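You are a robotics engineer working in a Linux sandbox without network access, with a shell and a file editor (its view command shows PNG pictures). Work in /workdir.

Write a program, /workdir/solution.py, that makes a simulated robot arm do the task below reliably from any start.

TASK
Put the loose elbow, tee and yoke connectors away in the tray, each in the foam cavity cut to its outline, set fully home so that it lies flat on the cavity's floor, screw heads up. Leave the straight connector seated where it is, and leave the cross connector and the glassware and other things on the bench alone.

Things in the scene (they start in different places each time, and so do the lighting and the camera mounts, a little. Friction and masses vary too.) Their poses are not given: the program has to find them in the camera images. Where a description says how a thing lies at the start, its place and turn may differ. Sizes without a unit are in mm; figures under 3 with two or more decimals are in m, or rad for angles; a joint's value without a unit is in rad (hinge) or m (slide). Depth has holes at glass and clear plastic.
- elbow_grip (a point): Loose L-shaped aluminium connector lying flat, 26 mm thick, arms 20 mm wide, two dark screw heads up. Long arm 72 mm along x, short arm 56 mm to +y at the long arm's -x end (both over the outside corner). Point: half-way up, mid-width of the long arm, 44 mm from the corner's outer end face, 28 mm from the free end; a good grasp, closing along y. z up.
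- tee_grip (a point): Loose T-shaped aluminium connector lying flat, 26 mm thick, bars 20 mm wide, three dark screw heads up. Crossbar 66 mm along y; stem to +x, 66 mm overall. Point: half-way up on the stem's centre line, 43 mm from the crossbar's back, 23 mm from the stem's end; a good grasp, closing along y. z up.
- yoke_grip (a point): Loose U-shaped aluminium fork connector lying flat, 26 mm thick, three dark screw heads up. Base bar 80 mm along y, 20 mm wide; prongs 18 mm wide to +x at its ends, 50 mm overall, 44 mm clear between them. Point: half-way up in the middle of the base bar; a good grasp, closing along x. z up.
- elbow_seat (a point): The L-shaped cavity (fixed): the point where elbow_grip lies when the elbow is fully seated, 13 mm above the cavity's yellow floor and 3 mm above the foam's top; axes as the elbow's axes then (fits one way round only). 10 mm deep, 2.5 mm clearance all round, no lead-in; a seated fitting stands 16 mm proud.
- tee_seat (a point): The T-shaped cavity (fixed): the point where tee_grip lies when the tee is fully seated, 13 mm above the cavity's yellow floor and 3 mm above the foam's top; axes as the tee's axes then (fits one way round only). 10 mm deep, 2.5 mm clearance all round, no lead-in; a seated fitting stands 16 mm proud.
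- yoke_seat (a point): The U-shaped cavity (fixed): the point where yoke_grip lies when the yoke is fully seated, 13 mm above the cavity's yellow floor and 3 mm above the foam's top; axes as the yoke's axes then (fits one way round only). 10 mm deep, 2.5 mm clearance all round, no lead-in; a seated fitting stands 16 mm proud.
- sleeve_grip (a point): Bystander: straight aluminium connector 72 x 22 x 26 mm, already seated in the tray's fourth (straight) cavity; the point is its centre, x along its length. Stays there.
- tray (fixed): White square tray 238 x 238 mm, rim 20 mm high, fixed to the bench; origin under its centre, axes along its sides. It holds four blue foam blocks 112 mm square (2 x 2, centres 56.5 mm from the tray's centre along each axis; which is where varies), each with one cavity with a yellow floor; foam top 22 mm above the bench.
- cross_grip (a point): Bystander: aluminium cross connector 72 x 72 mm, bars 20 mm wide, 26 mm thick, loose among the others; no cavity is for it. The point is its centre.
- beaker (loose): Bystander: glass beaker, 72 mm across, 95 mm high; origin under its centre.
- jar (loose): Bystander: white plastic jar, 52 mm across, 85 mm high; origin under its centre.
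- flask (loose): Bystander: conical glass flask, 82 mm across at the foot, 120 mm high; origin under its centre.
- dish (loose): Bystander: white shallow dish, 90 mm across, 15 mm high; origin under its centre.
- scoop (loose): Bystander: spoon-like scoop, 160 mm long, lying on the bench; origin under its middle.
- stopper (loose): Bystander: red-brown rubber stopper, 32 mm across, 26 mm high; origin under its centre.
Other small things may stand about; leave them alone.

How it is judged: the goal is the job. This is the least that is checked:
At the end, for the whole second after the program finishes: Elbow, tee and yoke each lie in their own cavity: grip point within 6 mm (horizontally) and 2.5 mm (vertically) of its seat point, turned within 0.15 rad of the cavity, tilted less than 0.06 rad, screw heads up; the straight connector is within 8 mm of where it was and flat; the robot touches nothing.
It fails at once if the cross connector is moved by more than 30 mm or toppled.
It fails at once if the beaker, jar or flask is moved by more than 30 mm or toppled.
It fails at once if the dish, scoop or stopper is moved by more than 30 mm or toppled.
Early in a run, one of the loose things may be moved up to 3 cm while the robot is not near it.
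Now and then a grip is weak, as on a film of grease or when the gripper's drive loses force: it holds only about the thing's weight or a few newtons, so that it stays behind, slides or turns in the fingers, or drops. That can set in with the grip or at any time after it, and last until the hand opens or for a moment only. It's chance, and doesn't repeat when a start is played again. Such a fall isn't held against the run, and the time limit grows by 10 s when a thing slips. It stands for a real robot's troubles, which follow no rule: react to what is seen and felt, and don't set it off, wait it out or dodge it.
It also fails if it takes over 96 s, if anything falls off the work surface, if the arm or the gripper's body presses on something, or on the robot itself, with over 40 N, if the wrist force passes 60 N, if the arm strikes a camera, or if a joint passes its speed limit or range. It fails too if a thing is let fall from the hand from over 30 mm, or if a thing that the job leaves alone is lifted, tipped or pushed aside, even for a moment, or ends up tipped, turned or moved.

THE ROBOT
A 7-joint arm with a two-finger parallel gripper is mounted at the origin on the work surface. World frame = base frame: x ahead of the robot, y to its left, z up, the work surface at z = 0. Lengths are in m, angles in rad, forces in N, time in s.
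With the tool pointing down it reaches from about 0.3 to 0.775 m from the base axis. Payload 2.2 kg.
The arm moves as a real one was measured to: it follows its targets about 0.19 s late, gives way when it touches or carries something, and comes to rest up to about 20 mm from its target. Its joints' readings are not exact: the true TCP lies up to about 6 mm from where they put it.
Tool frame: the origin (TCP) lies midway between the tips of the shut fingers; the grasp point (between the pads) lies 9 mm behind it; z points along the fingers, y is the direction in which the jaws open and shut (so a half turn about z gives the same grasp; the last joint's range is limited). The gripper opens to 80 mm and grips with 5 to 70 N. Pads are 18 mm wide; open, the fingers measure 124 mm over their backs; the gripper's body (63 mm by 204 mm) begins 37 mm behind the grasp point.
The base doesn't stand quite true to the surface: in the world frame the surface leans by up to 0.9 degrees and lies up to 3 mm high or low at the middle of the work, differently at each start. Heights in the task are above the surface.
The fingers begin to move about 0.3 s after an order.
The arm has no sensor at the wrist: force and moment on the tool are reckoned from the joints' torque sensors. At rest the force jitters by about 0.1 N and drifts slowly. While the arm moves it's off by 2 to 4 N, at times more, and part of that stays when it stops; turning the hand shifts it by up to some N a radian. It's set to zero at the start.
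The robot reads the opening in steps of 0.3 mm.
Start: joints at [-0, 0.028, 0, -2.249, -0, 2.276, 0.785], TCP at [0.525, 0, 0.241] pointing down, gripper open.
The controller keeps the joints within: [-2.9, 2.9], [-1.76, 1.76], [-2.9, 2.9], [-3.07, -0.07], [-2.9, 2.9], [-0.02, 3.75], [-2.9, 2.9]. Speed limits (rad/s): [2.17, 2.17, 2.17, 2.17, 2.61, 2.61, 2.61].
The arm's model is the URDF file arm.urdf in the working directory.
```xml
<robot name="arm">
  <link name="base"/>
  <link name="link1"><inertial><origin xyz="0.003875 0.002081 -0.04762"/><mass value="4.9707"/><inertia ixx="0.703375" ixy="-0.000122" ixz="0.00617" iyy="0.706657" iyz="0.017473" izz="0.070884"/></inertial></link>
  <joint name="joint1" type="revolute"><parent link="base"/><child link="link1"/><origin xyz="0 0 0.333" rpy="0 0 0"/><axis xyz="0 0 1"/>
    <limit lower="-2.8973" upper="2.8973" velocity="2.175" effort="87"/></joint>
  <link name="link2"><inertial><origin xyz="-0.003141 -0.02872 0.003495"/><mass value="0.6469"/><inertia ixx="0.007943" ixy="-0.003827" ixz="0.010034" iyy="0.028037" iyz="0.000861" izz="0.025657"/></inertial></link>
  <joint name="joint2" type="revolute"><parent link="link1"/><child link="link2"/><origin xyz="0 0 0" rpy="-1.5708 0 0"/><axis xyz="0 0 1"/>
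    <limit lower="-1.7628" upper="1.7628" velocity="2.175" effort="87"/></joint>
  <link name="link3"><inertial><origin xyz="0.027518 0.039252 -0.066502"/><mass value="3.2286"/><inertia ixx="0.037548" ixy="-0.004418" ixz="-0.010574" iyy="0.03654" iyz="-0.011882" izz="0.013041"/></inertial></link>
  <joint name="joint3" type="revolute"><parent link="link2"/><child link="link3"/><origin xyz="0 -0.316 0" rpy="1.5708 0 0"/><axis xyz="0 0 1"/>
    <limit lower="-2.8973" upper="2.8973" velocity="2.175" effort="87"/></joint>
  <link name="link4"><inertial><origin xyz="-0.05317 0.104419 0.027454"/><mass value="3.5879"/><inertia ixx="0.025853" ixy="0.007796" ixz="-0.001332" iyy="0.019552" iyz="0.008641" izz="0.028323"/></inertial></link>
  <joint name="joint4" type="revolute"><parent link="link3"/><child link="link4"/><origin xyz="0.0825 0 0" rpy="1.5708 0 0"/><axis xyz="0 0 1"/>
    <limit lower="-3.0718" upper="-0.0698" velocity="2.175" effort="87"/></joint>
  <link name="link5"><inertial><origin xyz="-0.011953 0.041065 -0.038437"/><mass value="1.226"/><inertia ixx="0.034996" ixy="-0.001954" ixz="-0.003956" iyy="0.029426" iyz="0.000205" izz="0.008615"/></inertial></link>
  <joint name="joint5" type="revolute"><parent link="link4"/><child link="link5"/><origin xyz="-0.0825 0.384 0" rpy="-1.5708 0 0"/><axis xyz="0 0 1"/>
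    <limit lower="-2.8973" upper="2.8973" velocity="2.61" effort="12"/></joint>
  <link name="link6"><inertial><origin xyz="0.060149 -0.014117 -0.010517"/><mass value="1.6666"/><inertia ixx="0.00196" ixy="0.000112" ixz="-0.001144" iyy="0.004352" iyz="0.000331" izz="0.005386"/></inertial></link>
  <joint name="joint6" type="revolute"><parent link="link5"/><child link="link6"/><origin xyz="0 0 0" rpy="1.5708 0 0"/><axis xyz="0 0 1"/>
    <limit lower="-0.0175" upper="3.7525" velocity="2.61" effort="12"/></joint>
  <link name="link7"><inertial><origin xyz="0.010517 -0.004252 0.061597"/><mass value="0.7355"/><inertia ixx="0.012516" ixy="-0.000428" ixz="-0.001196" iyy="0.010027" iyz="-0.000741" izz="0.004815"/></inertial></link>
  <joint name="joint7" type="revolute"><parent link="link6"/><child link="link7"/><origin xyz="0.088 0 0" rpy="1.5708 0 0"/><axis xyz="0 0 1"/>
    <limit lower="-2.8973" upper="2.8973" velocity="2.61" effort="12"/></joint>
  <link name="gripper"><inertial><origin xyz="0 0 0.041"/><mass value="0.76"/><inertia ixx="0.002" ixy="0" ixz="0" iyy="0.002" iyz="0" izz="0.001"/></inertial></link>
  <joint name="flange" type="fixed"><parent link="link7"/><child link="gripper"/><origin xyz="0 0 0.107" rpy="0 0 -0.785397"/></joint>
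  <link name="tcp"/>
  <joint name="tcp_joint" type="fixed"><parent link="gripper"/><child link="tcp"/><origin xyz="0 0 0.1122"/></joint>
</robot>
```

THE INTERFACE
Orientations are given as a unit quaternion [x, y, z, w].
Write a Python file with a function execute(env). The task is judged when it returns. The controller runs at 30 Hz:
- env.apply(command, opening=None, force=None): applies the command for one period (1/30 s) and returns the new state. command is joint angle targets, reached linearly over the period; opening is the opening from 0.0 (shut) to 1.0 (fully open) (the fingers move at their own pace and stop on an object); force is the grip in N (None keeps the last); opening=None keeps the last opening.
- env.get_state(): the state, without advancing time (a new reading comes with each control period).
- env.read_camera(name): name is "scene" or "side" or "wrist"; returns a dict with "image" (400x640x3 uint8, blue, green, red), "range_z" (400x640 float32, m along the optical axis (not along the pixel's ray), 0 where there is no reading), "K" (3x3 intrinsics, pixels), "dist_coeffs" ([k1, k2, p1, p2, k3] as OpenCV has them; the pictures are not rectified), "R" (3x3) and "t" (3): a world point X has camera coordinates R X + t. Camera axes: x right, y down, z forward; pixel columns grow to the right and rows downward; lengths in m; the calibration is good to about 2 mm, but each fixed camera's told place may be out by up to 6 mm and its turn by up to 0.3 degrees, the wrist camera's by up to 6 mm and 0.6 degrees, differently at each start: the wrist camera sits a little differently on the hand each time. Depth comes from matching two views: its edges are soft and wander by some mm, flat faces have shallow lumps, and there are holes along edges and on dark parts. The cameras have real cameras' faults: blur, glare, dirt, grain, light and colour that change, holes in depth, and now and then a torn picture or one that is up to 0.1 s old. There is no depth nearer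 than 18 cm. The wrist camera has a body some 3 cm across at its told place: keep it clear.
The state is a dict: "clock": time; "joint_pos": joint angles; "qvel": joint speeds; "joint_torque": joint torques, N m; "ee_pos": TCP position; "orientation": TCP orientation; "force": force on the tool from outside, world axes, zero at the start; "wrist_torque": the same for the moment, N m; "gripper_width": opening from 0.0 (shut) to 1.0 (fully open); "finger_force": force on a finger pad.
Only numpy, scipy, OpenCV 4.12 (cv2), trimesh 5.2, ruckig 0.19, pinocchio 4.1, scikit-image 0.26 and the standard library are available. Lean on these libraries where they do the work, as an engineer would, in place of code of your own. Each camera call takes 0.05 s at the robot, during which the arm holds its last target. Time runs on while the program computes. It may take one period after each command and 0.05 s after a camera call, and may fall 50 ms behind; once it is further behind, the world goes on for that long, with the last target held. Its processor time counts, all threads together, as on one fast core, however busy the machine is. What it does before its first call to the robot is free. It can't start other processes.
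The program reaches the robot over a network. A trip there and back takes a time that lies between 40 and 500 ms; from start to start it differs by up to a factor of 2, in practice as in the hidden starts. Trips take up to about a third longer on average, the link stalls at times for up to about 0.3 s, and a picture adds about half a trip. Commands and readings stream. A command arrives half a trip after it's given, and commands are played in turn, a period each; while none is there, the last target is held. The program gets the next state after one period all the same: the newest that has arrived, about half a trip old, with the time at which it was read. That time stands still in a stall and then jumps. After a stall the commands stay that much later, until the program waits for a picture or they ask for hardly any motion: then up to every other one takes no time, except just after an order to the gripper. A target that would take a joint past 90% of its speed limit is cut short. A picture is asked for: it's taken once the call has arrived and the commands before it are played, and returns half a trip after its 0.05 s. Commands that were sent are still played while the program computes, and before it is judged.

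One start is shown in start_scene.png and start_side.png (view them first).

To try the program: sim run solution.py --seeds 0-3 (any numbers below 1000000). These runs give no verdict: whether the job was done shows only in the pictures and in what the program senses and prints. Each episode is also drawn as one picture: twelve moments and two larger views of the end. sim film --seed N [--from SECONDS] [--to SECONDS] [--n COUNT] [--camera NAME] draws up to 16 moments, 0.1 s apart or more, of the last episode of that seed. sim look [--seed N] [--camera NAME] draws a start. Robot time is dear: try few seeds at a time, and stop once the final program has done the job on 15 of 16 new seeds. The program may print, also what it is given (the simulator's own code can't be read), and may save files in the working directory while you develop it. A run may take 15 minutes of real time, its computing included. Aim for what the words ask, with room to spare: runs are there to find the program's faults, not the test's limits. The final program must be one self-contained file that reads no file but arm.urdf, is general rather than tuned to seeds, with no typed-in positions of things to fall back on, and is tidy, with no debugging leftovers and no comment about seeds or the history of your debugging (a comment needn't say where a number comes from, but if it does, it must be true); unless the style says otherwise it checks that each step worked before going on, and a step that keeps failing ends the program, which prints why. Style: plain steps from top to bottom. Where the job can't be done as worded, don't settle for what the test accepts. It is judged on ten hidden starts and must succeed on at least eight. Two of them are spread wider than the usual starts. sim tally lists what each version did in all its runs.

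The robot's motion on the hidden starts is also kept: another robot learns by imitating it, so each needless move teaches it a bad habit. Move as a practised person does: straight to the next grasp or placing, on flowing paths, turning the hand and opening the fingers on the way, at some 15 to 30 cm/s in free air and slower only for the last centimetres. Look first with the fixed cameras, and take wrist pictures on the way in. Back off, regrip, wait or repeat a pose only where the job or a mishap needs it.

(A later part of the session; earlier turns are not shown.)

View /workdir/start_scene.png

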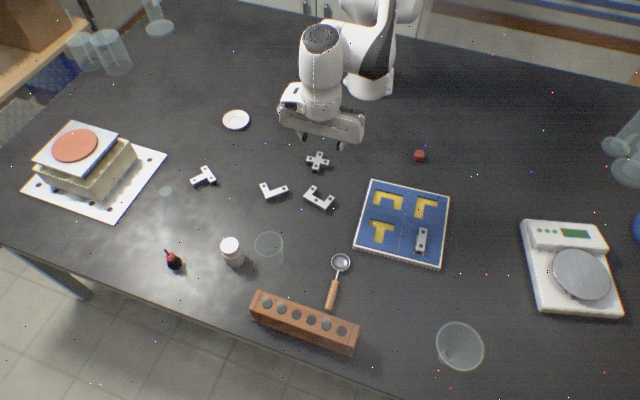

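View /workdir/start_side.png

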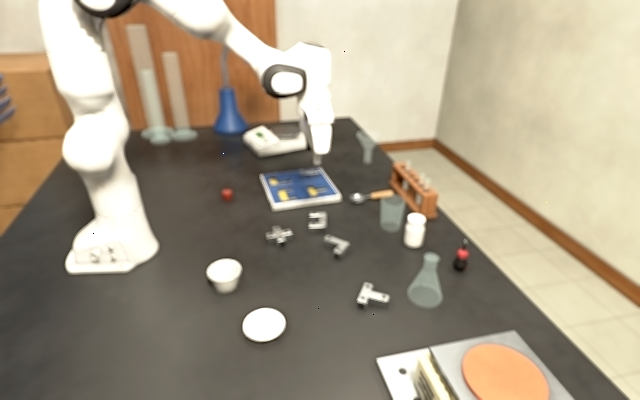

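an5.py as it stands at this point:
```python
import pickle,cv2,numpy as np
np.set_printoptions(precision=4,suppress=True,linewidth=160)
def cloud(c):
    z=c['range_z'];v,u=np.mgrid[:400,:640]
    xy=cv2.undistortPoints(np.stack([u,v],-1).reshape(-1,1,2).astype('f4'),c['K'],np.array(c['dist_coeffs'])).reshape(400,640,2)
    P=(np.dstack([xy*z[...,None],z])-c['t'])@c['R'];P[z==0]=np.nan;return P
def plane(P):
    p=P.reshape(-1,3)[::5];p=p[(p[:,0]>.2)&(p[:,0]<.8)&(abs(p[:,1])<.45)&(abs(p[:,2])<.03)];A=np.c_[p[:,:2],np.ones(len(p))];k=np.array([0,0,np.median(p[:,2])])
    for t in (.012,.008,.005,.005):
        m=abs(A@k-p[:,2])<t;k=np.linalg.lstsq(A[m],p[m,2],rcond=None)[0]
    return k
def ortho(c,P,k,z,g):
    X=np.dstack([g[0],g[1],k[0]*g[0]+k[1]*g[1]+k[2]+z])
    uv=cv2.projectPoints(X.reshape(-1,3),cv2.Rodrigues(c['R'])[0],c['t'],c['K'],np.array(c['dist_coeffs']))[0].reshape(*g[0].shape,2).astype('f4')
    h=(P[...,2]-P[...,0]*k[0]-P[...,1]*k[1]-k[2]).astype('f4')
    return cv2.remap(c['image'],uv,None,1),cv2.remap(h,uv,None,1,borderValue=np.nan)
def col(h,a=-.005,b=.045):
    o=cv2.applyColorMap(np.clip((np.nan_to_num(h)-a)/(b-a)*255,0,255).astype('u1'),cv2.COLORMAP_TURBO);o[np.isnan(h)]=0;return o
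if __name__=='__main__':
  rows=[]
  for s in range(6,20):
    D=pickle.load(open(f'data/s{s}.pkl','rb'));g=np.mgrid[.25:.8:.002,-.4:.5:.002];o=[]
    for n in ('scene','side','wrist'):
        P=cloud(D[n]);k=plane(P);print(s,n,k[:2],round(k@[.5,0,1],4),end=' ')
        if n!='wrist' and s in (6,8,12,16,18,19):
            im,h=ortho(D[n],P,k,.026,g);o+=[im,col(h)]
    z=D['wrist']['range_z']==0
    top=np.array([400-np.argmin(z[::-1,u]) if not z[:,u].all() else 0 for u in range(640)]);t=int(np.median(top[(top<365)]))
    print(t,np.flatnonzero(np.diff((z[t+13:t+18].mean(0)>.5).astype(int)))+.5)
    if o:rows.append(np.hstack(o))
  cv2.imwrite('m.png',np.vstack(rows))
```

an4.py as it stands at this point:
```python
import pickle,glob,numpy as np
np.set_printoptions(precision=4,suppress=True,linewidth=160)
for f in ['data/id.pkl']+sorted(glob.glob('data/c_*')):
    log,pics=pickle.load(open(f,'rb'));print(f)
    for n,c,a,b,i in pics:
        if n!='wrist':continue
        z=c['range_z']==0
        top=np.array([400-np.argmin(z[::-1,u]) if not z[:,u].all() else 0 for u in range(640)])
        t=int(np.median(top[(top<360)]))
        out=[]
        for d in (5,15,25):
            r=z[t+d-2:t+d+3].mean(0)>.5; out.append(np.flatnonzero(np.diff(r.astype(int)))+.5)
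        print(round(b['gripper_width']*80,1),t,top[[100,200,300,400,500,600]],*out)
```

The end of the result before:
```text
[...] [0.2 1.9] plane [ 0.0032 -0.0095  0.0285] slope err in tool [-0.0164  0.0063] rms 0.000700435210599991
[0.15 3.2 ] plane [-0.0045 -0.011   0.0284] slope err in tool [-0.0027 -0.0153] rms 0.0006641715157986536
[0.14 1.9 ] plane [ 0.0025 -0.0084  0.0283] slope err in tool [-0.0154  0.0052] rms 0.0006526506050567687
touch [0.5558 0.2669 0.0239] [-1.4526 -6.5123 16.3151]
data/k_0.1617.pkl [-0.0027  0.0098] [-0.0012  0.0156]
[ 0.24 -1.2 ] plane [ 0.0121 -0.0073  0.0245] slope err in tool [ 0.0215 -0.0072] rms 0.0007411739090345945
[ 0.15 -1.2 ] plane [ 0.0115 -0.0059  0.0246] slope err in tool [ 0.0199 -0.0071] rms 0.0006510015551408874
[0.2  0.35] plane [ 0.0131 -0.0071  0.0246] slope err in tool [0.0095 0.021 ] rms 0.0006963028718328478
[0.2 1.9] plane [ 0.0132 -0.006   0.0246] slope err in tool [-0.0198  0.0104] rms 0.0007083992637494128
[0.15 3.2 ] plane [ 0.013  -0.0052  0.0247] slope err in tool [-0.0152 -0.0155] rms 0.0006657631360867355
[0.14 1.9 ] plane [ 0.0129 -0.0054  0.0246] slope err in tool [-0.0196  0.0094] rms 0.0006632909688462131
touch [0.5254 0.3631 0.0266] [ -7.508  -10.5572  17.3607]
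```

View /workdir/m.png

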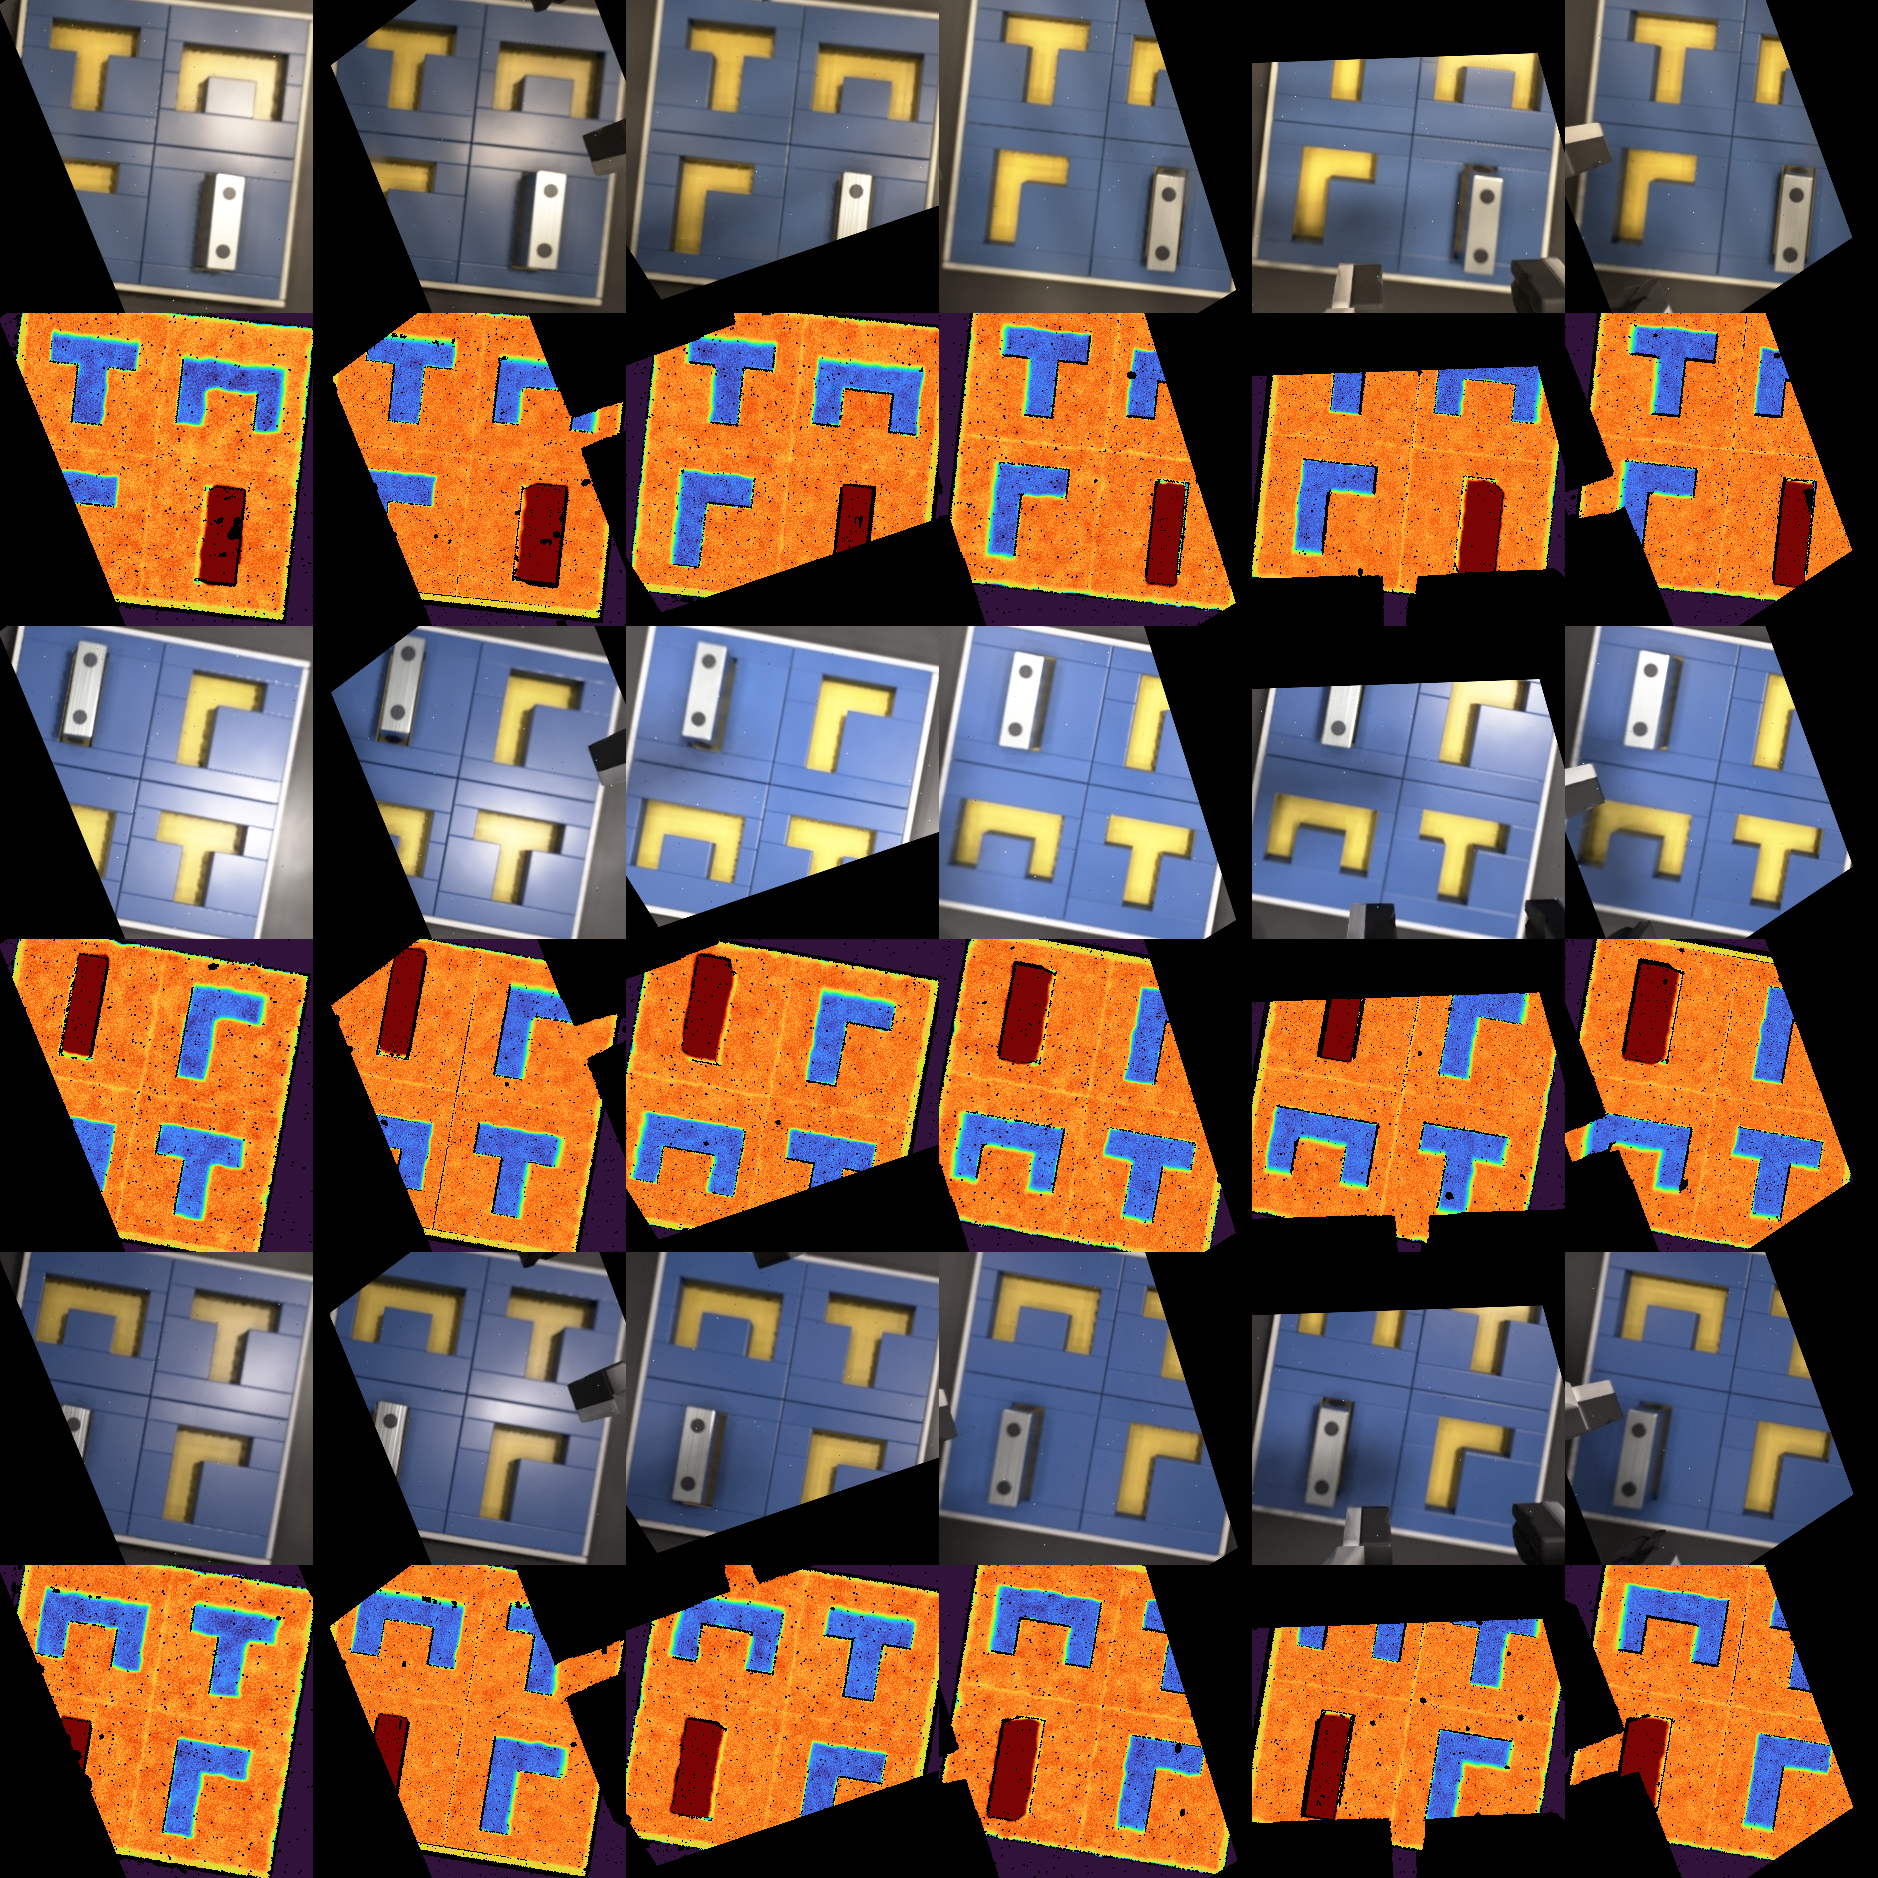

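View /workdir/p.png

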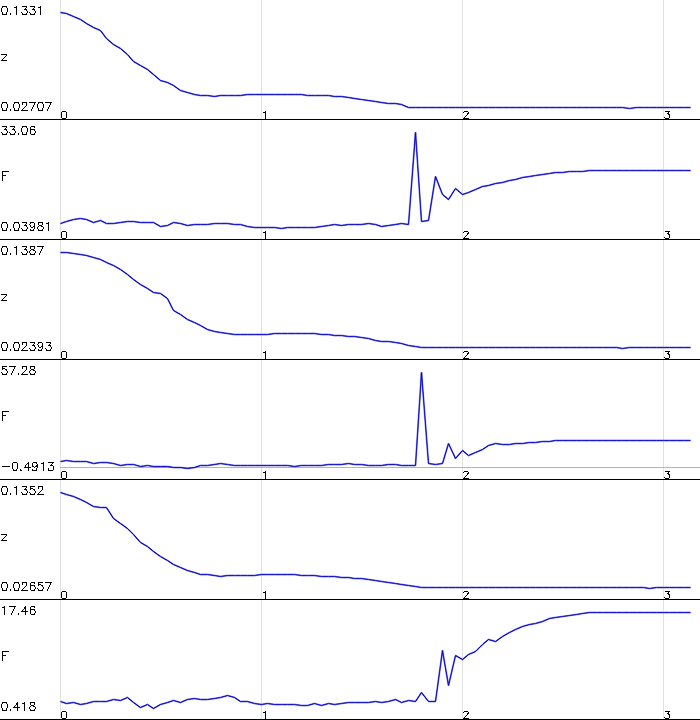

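```bash
cd /workdir; mkdir -p src; cat > src/a_head.py <<'E'
"""Put the elbow, tee and yoke connectors away in their foam cavities.

The fixed cameras give the layout. One wrist picture on the way in to each grasp and each cavity gives the
last millimetres. Poses are 4x4 matrices in the bench frame (z = 0 on the bench) unless said otherwise.
"""
from collections import deque, namedtuple
from itertools import permutations

import cv2
import numpy as np
import pinocchio as pin
from scipy import ndimage
from scipy.optimize import least_squares
from scipy.spatial.transform import Rotation

cv2.setNumThreads(1)
MM = 1e-3
DT = 1 / 30

# ---------------------------------------------------------------- the things

JOB = ("elbow", "tee", "yoke")
THICKNESS = 26 * MM
FOAM_TOP = 22 * MM
CAVITY_FLOOR = 12 * MM
CAVITY_GAP = 2.5 * MM
TRAY_SIDE = 238 * MM
BLOCK_OFFSET = 56.5 * MM

# Anticlockwise outlines. A part's frame has its origin on the top face, over the grip point.
OUTLINE = {name: np.array(corners) * MM for name, corners in {
    "elbow": [(-44, -10), (28, -10), (28, 10), (-24, 10), (-24, 46), (-44, 46)],
    "tee": [(-43, -33), (-23, -33), (-23, -10), (23, -10), (23, 10), (-23, 10), (-23, 33), (-43, 33)],
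    "yoke": [(-10, -40), (40, -40), (40, -22), (10, -22), (10, 22), (40, 22), (40, 40), (-10, 40)],
    "cross": [(-36, -10), (-10, -10), (-10, -36), (10, -36), (10, -10), (36, -10),
              (36, 10), (10, 10), (10, 36), (-10, 36), (-10, 10), (-36, 10)],
}.items()}


class Failure(Exception):
    """A step that cannot be made to work."""


# ---------------------------------------------------------------- geometry

def pose(position=(0, 0, 0), yaw=0.0, tilt=(0, 0)):
    """A pose turned by yaw about z and then leant by the rotation vector (tilt x, tilt y, 0)."""
    T = np.eye(4)
    T[:3, :3] = pin.exp3(np.array([tilt[0], tilt[1], 0.0])) @ pin.exp3(np.array([0.0, 0.0, yaw]))
    T[:3, 3] = position
    return T


def tilt_of(normal):
    """The lean that takes z to the given unit normal."""
    return np.array([-normal[1], normal[0]]) / np.sinc(np.arccos(np.clip(normal[2], -1, 1)) / np.pi)


def yaw_of(T):
    upright = pose(tilt=-tilt_of(T[:3, 2])) @ T
    return np.arctan2(upright[1, 0], upright[0, 0])


def wrap(angle):
    return (angle + np.pi) % (2 * np.pi) - np.pi


def inverse(T):
    return np.linalg.inv(T)


def transform(T, points):
    return points @ T[:3, :3].T.astype(points.dtype) + T[:3, 3].astype(points.dtype)


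def at_height(xy, z):
    return np.concatenate([xy, np.broadcast_to(z, xy.shape[:-1])[..., None]], -1)


def grid(x0, x1, y0, y1, step):
    """Cell centres of a plan: rows run along x and columns along y."""
    return np.stack(np.meshgrid(np.arange(x0, x1, step), np.arange(y0, y1, step), indexing="ij"), -1)


def grid_about(centre, reach, step):
    return grid(centre[0] - reach, centre[0] + reach, centre[1] - reach, centre[1] + reach, step)


def outward_normals(outline):
    edges = np.roll(outline, -1, 0) - outline
    return np.c_[edges[:, 1], -edges[:, 0]] / np.linalg.norm(edges, axis=1, keepdims=True)


def fit_plane(points, near, bands):
    """The plane through most of the points, as a pose at the foot of `near`; None if too few points."""
    points = points[np.isfinite(points[:, 2])].astype(float)
    if len(points) < 50:
        return None
    A = np.c_[points[:, :2] - near[:2], np.ones(len(points))]
    k = np.array([0, 0, np.median(points[:, 2])])
    for band in bands:
        on = np.abs(A @ k - points[:, 2]) < band
        if on.sum() < 50:
            return None
        k = np.linalg.lstsq(A[on], points[on, 2], rcond=None)[0]
    normal = np.array([-k[0], -k[1], 1])
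    return pose((near[0], near[1], k[2]), tilt=tilt_of(normal / np.linalg.norm(normal)))


class Shape:
    """A right-angled outline, with its signed distance field and its stencils for matching."""
    REACH, FINE = 90 * MM, 0.5 * MM
    CELL, BAND = 3 * MM, 9 * MM
    YAWS = np.arange(48) * 2 * np.pi / 48

    def __init__(self, outline, grown=0.0):
        normals = outward_normals(outline)
        self.outline = outline + grown * (normals + np.roll(normals, 1, 0))
        self.middle = (outline.min(0) + outline.max(0)) / 2
        contour = (self.outline / MM).astype(np.float32)
        cells = grid_about((0, 0), self.REACH, self.FINE) / MM
        self.field = -MM * np.array([[cv2.pointPolygonTest(contour, tuple(c), True) for c in row] for row in cells])
        offsets = np.moveaxis(np.mgrid[-19:20, -19:20], 0, -1) * self.CELL
        self.stencils = []
        for yaw in self.YAWS:
            d = self.distance(offsets @ pose(yaw=yaw)[:2, :2] + self.middle)
            inside = np.clip(0.5 - d / self.CELL, 0, 1)
            around = np.clip(0.5 - (d - self.BAND) / self.CELL, 0, 1) - inside
            self.stencils.append(((inside - around) / (inside + around).sum()).astype(np.float32))

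    def distance(self, xy):
        """Distance to the outline, negative inside."""
        index = np.moveaxis((xy[..., :2] + self.REACH) / self.FINE, -1, 0)
        return ndimage.map_coordinates(self.field, index, order=1, mode="nearest")

    def match(self, evidence, cells, centre, reach):
        """Best score (at most 1) and flat pose near centre, in a plan of evidence that is +1 on the shape, -1 off it."""
        i, j = np.round((centre[:2] - cells[0, 0]) / self.CELL).astype(int)
        n = int(reach / self.CELL)
        size = 2 * (n + 19) + 1
        patch = cv2.warpAffine(evidence, np.float32([[1, 0, n + 19 - j], [0, 1, n + 19 - i]]), (size, size))
        scores = np.array([cv2.matchTemplate(patch, s, cv2.TM_CCORR) for s in self.stencils])
        k, a, b = np.unravel_index(scores.argmax(), scores.shape)
        middle = cells[0, 0] + self.CELL * np.array([i + a - n, j + b - n])
        return scores.max(), pose((*middle, 0), self.YAWS[k]) @ pose((*-self.middle, 0))

    def refine(self, guess, inside, outside):
        """Shift and turn the guess until the points `inside` are in the outline and those `outside` are out of it.

        Returns the pose and the share of the points near the outline that are still on the wrong side.
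        """
        sets = []
        for points, side in ((inside, 1), (outside, -1)):
            local = transform(inverse(guess), points)[:, :2]
            local = local[np.abs(self.distance(local)) < 7 * MM]
            sets.append(at_height(local[::len(local) // 2500 + 1], side))
        points = np.vstack(sets)
        if len(points) < 200:
            return guess, 1.0

        def wrong(p):
            local = (points[:, :2] - p[:2] * MM) @ pose(yaw=p[2] / 30)[:2, :2]
            return points[:, 2] * self.distance(local) / MM

        p = least_squares(lambda p: np.logaddexp(0, 2 * wrong(p) + 1), np.zeros(3), loss="soft_l1", f_scale=3,
                          xtol=1e-2, ftol=1e-4, max_nfev=15).x
        return guess @ pose((p[0] * MM, p[1] * MM, 0), p[2] / 30), np.mean(wrong(p) > 1.5)


PART = {name: Shape(outline) for name, outline in OUTLINE.items()}
CAVITY = {name: Shape(OUTLINE[name], CAVITY_GAP) for name in JOB}


def middle_of(name, T):
    return transform(T, np.r_[PART[name].middle, 0])


class View:
    """A picture together with the pose of the camera that took it."""
    rays = {}

    def __init__(self, picture):
        self.image = cv2.medianBlur(picture["image"], 3)
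        self.depth = picture["range_z"]
        self.K, self.distortion = np.array(picture["K"]), np.array(picture["dist_coeffs"], float)
        key = self.K.tobytes()
        if key not in View.rays:
            pixels = np.dstack(np.meshgrid(np.arange(640), np.arange(400))).astype(np.float32)
            xy = cv2.undistortPoints(pixels.reshape(-1, 1, 2), self.K, self.distortion).reshape(400, 640, 2)
            View.rays[key] = at_height(xy, np.float32(1))
        self.local = View.rays[key] * np.where(self.depth > 0, self.depth, np.nan)[..., None]
        self.told = inverse(np.block([[np.array(picture["R"]), np.reshape(picture["t"], (3, 1))], [0, 0, 0, 1]]))
        self.place(self.told)

    def place(self, camera):
        self.camera = camera
        self.points = transform(camera, self.local.reshape(-1, 3)).reshape(self.local.shape)

    def sparse(self, step):
        points = self.points[::step, ::step].reshape(-1, 3)
        return points[np.isfinite(points[:, 2])]

    def project(self, points):
        local = transform(inverse(self.camera), points)
        xy = local[..., :2] / np.maximum(local[..., 2:], 0.01)
        r2 = np.minimum(xy[..., :1] ** 2 + xy[..., 1:] ** 2, 1.5)
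        k1, k2, _, _, k3 = self.distortion
        return (xy * (1 + r2 * (k1 + r2 * (k2 + r2 * k3))) * np.diag(self.K)[:2] + self.K[:2, 2]).astype(np.float32)

    def colour_at(self, points):
        return cv2.remap(self.image, self.project(points), None, cv2.INTER_LINEAR).astype(np.float32)

    def hit_at(self, points):
        """What the line of sight through each point ends on; NaN where there is no reading."""
        return cv2.remap(self.points, self.project(points), None, cv2.INTER_NEAREST, borderValue=(np.nan,) * 3)


def ramp(values, low, high):
    """-1 at low, +1 at high, 0 where the value is missing."""
    return np.nan_to_num(np.clip(2 * (values - low) / (high - low) - 1, -1, 1)).astype(np.float32)


E
cat > src/b_survey.py <<'E'
# ---------------------------------------------------------------- the fixed cameras

PLAN = grid(0.2, 0.86, -0.56, 0.6, Shape.CELL).astype(np.float32)
LEVELS = np.array([16, 30, 44, 58, 72, 86, 100, 114, 128]) * MM
TALL = 50 * MM


def find_bench(views):
    """The bench frame in the world frame."""
    planes = []
    for view in views:
        p = view.sparse(3)
        p = p[(np.hypot(p[:, 0], p[:, 1]) < 0.85) & (p[:, 0] > 0.2) & (np.abs(p[:, 2]) < 30 * MM)]
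        planes.append(fit_plane(p, np.zeros(2), np.array([12, 8, 5, 5]) * MM))
    if any(plane is None for plane in planes):
        return None
    return pose(np.mean([p[:3, 3] for p in planes], 0), tilt=np.mean([tilt_of(p[:3, 2]) for p in planes], 0))


def raised(view):
    """A plan of where the camera sees something of about a part's height."""
    height = view.hit_at(at_height(PLAN, THICKNESS))[..., 2]
    return np.where(height > 55 * MM, 0, ramp(height, 4 * MM, 20 * MM))


def line_up(scene, side, bench):
    """Put both views in the bench frame, each resting on the bench, and shift them until they agree."""
    for view in (scene, side):
        view.place(inverse(bench) @ view.told)
        view.place(inverse(find_bench([view])) @ view.camera)
    n = 7
    scores = cv2.matchTemplate(np.maximum(raised(scene), 0), np.maximum(raised(side), 0)[n:-n, n:-n], cv2.TM_CCORR)
    shift = (np.array(np.unravel_index(scores.argmax(), scores.shape)) - n) * Shape.CELL
    scene.place(pose((*-0.3 * shift, 0)) @ scene.camera)
    side.place(pose((*0.7 * shift, 0)) @ side.camera)


def yellowness(view, z):
    """A plan of yellow against blue, with the bench taken as grey."""
    colour = view.colour_at(at_height(PLAN, z))
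    colour *= 100 / np.maximum(np.median(colour[::4, ::4].reshape(-1, 3), 0), 5)
    return (colour[..., 1:].mean(-1) - colour[..., 0]) / (colour.mean(-1) + 20)


def find_tray(scene):
    """The bluest tray-sized square that stands on the bench, or None."""
    blue = -yellowness(scene, FOAM_TOP)
    solid = np.uint8(cv2.blur(raised(scene), (5, 5)) > -0.2)
    solid = cv2.morphologyEx(solid, cv2.MORPH_CLOSE, np.ones((3, 3), np.uint8))
    side = int(TRAY_SIDE / Shape.CELL)
    i, j = np.unravel_index(cv2.blur(solid * (np.clip(blue, 0, 0.3) + 0.03), (side, side)).argmax(), blue.shape)
    cells = grid_about(PLAN[i, j], 0.22, 2 * Shape.CELL)
    evidence = ramp(scene.hit_at(at_height(cells, FOAM_TOP))[..., 2], 4 * MM, 14 * MM)
    offsets = np.moveaxis(np.mgrid[-30:31, -30:31], 0, -1) * 2 * Shape.CELL
    best, tray = 0.45, None
    for yaw in np.arange(0, np.pi / 2, np.pi / 90):
        d = np.abs(offsets @ pose(yaw=yaw)[:2, :2]).max(-1) - TRAY_SIDE / 2
        stencil = (np.clip(-d / (3 * MM), -1, 1) * (np.abs(d) < 15 * MM)).astype(np.float32)
        scores = cv2.matchTemplate(evidence, stencil / np.abs(stencil).sum(), cv2.TM_CCORR)
        if scores.max() > best:
            a, b = np.unravel_index(scores.argmax(), scores.shape)
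            best, tray = scores.max(), pose((*cells[a + 30, b + 30], 0), yaw)
    return tray


def over_tray(tray, points, margin=0.0):
    return np.abs(transform(inverse(tray), points)[..., :2]).max(-1) < TRAY_SIDE / 2 + margin


def find_seats(scene, tray):
    """The pose each part has when seated: the three outlines are shared out among the four foam blocks."""
    yellow = yellowness(scene, FOAM_TOP - 3 * MM)
    height = scene.hit_at(at_height(PLAN, FOAM_TOP))[..., 2]
    height -= np.nanmedian(height[over_tray(tray, at_height(PLAN, 0.0))])
    matches = []
    for corner in ((1, 1), (1, -1), (-1, 1), (-1, -1)):
        centre = transform(tray, np.r_[corner, 0] * BLOCK_OFFSET)
        block = np.linalg.norm(PLAN - centre[:2], axis=-1) < BLOCK_OFFSET
        foam, floor = np.percentile(yellow[block], (30, 92))
        evidence = 0.7 * ramp(yellow, foam, max(floor, foam + 0.08)) + 0.3 * ramp(-height, 0, 8 * MM)
        evidence[height > 8 * MM] = -1
        matches.append({name: CAVITY[name].match(evidence, PLAN, centre, 15 * MM) for name in JOB})
    blocks = max(permutations(matches, 3), key=lambda three: sum(m[name][0] for m, name in zip(three, JOB)))
    return {name: pose((0, 0, CAVITY_FLOOR + THICKNESS)) @ m[name][1]
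            for m, name in zip(blocks, JOB) if m[name][0] > 0.25}


def find_parts(scene, side, tray):
    """The connectors that lie flat on the bench: the four outlines are shared out among the raised patches."""
    evidence = np.zeros(PLAN.shape[:2], np.float32)
    solid = 0.65 * raised(scene) + 0.35 * raised(side)
    for view, weight in ((scene, 0.35), (side, 0.1)):
        grey = view.colour_at(at_height(PLAN, THICKNESS)).mean(-1)
        ground = cv2.medianBlur(grey.astype(np.uint8), 41).astype(np.float32)
        contrast = np.maximum(cv2.dilate(grey - ground, np.ones((21, 21), np.uint8)), 20)
        evidence += weight * ramp((grey - ground) / contrast, 0.1, 0.7)
    evidence = 0.55 * solid + np.where(cv2.blur(solid, (3, 3)) > -0.7, evidence, -0.45)
    evidence[over_tray(tray, at_height(PLAN, 0.0), 6 * MM)] = -0.5
    blobs = cv2.GaussianBlur(np.maximum(evidence + 0.3, 0), (0, 0), 6)
    blobs[np.linalg.norm(PLAN, axis=-1) > 0.82] = 0
    peaks = np.argwhere((blobs == cv2.dilate(blobs, np.ones((11, 11), np.uint8))) & (blobs > 0.15))
    peaks = sorted(map(tuple, peaks), key=lambda peak: -blobs[peak])[:12]
    matches = [(*shape.match(evidence, PLAN, PLAN[peak], 24 * MM), name) for peak in peaks for name, shape in PART.items()]
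    parts = {}
    for score, T, name in sorted(matches, key=lambda m: -m[0]):
        apart = all(np.linalg.norm((middle_of(name, T) - middle_of(*other))[:2]) > 45 * MM for other in parts.items())
        if score > 0.35 and name not in parts and apart:
            parts[name] = pose((0, 0, THICKNESS)) @ T
    return parts


def find_obstacles(views):
    """The tops of all columns that no camera sees through. Glass, which gives no depth, counts as solid."""
    cells = PLAN[::2, ::2]
    solid = np.ones(cells.shape[:2], bool)
    top = np.zeros(cells.shape[:2])
    for level in LEVELS:
        for view in views:
            solid &= ~(view.hit_at(at_height(cells, level))[..., 2] < level - 7 * MM)
        solid = ndimage.binary_opening(solid, np.ones((2, 2)))
        top[solid] = level + 7 * MM
    return at_height(cells, top)[top > 0]


E
cat > t_survey.py <<'E'
import pickle,glob,time,sys
exec(open('src/a_head.py').read()+open('src/b_survey.py').read())
sets=[]
for s in range(6,20):
    D=pickle.load(open(f'data/s{s}.pkl','rb'));sets.append((s,D['scene'],D['side']))
for f in sorted(glob.glob('data/c_*'))+['data/id.pkl']:
    p=pickle.load(open(f,'rb'))[1];sets.append((f[-7:],p[0][1],p[1][1]))
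out=[]
for s,a,b in sets:
    T=[time.process_time()];tk=lambda:T.append(time.process_time())
    sc,sd=View(a),View(b);tk();bench=find_bench([sc,sd]);line_up(sc,sd,bench);tk();tray=find_tray(sc);tk();seats=find_seats(sc,tray);tk();parts=find_parts(sc,sd,tray);tk();obs=find_obstacles([sc,sd]);tk()
    print(s,np.round(np.diff(T),3),list(parts),list(seats),len(obs))
    g=grid(.22,.85,-.45,.53,.0016);im=sc.colour_at(at_height(g,.024)).astype('u1')
    px=lambda p:((p[...,:2]-g[0,0])/.0016)[...,::-1].round().astype('i4')
    for o in obs:
        cv2.circle(im,tuple(px(o)),0 if o[2]<.05 else 1,(0,255,255) if o[2]<.05 else (0,0,255) if o[2]>.08 else (255,0,255),-1)
    for n,P in list(parts.items())+list(seats.items()):cv2.polylines(im,[px(transform(P,at_height(OUTLINE[n],0.)))],True,(0,200,0),1)
    cv2.polylines(im,[px(transform(tray,np.array([[1,1,0],[1,-1,0],[-1,-1,0],[-1,1,0]])*.119))],True,(0,200,0),1);cv2.putText(im,str(s),(5,20),0,.7,(0,255,0));out.append(im)
for k in (0,1):cv2.imwrite(f'm{k}.png',np.vstack([np.hstack(out[9*k+i:9*k+i+3]) for i in (0,3,6)]))
E
OMP_NUM_THREADS=1 OPENBLAS_NUM_THREADS=1 python t_survey.py
```

View /workdir/m0.png

View /workdir/m1.png

```text
6 [0.049 0.034 0.036 0.163 0.648 0.018] ['tee', 'cross', 'yoke', 'elbow'] ['elbow', 'tee', 'yoke'] 2711
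7 [0.007 0.029 0.034 0.164 0.66  0.019] ['elbow', 'cross', 'tee', 'yoke'] ['elbow', 'tee', 'yoke'] 2547
8 [0.007 0.031 0.036 0.166 0.606 0.018] ['tee', 'elbow', 'cross'] ['elbow', 'tee', 'yoke'] 2329
9 [0.008 0.03  0.035 0.157 0.612 0.019] ['tee', 'elbow', 'cross', 'yoke'] ['elbow', 'tee', 'yoke'] 2501
10 [0.007 0.029 0.034 0.159 0.633 0.018] ['elbow', 'cross', 'yoke', 'tee'] ['elbow', 'tee', 'yoke'] 2436
11 [0.008 0.029 0.034 0.154 0.622 0.016] ['elbow', 'tee', 'cross', 'yoke'] ['elbow', 'tee', 'yoke'] 2457
12 [0.006 0.029 0.033 0.155 0.614 0.019] ['yoke', 'tee', 'cross', 'elbow'] ['elbow', 'tee', 'yoke'] 2415
13 [0.007 0.028 0.035 0.162 0.639 0.02 ] ['cross', 'tee', 'yoke', 'elbow'] ['elbow', 'tee', 'yoke'] 2519
14 [0.007 0.031 0.035 0.158 0.626 0.018] ['tee', 'cross', 'yoke', 'elbow'] ['elbow', 'tee', 'yoke'] 2697
15 [0.007 0.029 0.034 0.157 0.623 0.017] ['elbow', 'yoke', 'cross', 'tee'] ['elbow', 'tee', 'yoke'] 2522
16 [0.006 0.026 0.032 0.153 0.611 0.016] ['tee', 'elbow', 'yoke', 'cross'] ['elbow', 'tee', 'yoke'] 2483
17 [0.006 0.026 0.032 0.155 0.612 0.016] ['cross', 'elbow', 'tee', 'yoke'] ['elbow', 'tee', 'yoke'] 2500
18 [0.006 0.026 0.032 0.152 0.602 0.015] ['tee', 'cross', 'yoke', 'elbow'] ['elbow', 'tee', 'yoke'] 2474
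19 [0.006 0.026 0.031 0.143 0.601 0.017] ['yoke', 'tee', 'cross', 'elbow'] ['elbow', 'tee', 'yoke'] 2623
132.pkl [0.006 0.027 0.032 0.148 0.601 0.016] ['yoke', 'elbow', 'tee', 'cross'] ['elbow', 'tee', 'yoke'] 2407
167.pkl [0.006 0.027 0.032 0.148 0.595 0.016] ['cross', 'tee', 'elbow', 'yoke'] ['elbow', 'tee', 'yoke'] 2488
227.pkl [0.006 0.026 0.031 0.145 0.583 0.016] ['yoke', 'elbow', 'cross', 'tee'] ['elbow', 'tee', 'yoke'] 2401
/id.pkl [0.006 0.026 0.03  0.146 0.581 0.018] ['yoke', 'tee', 'cross', 'elbow'] ['elbow', 'tee', 'yoke'] 2470
```

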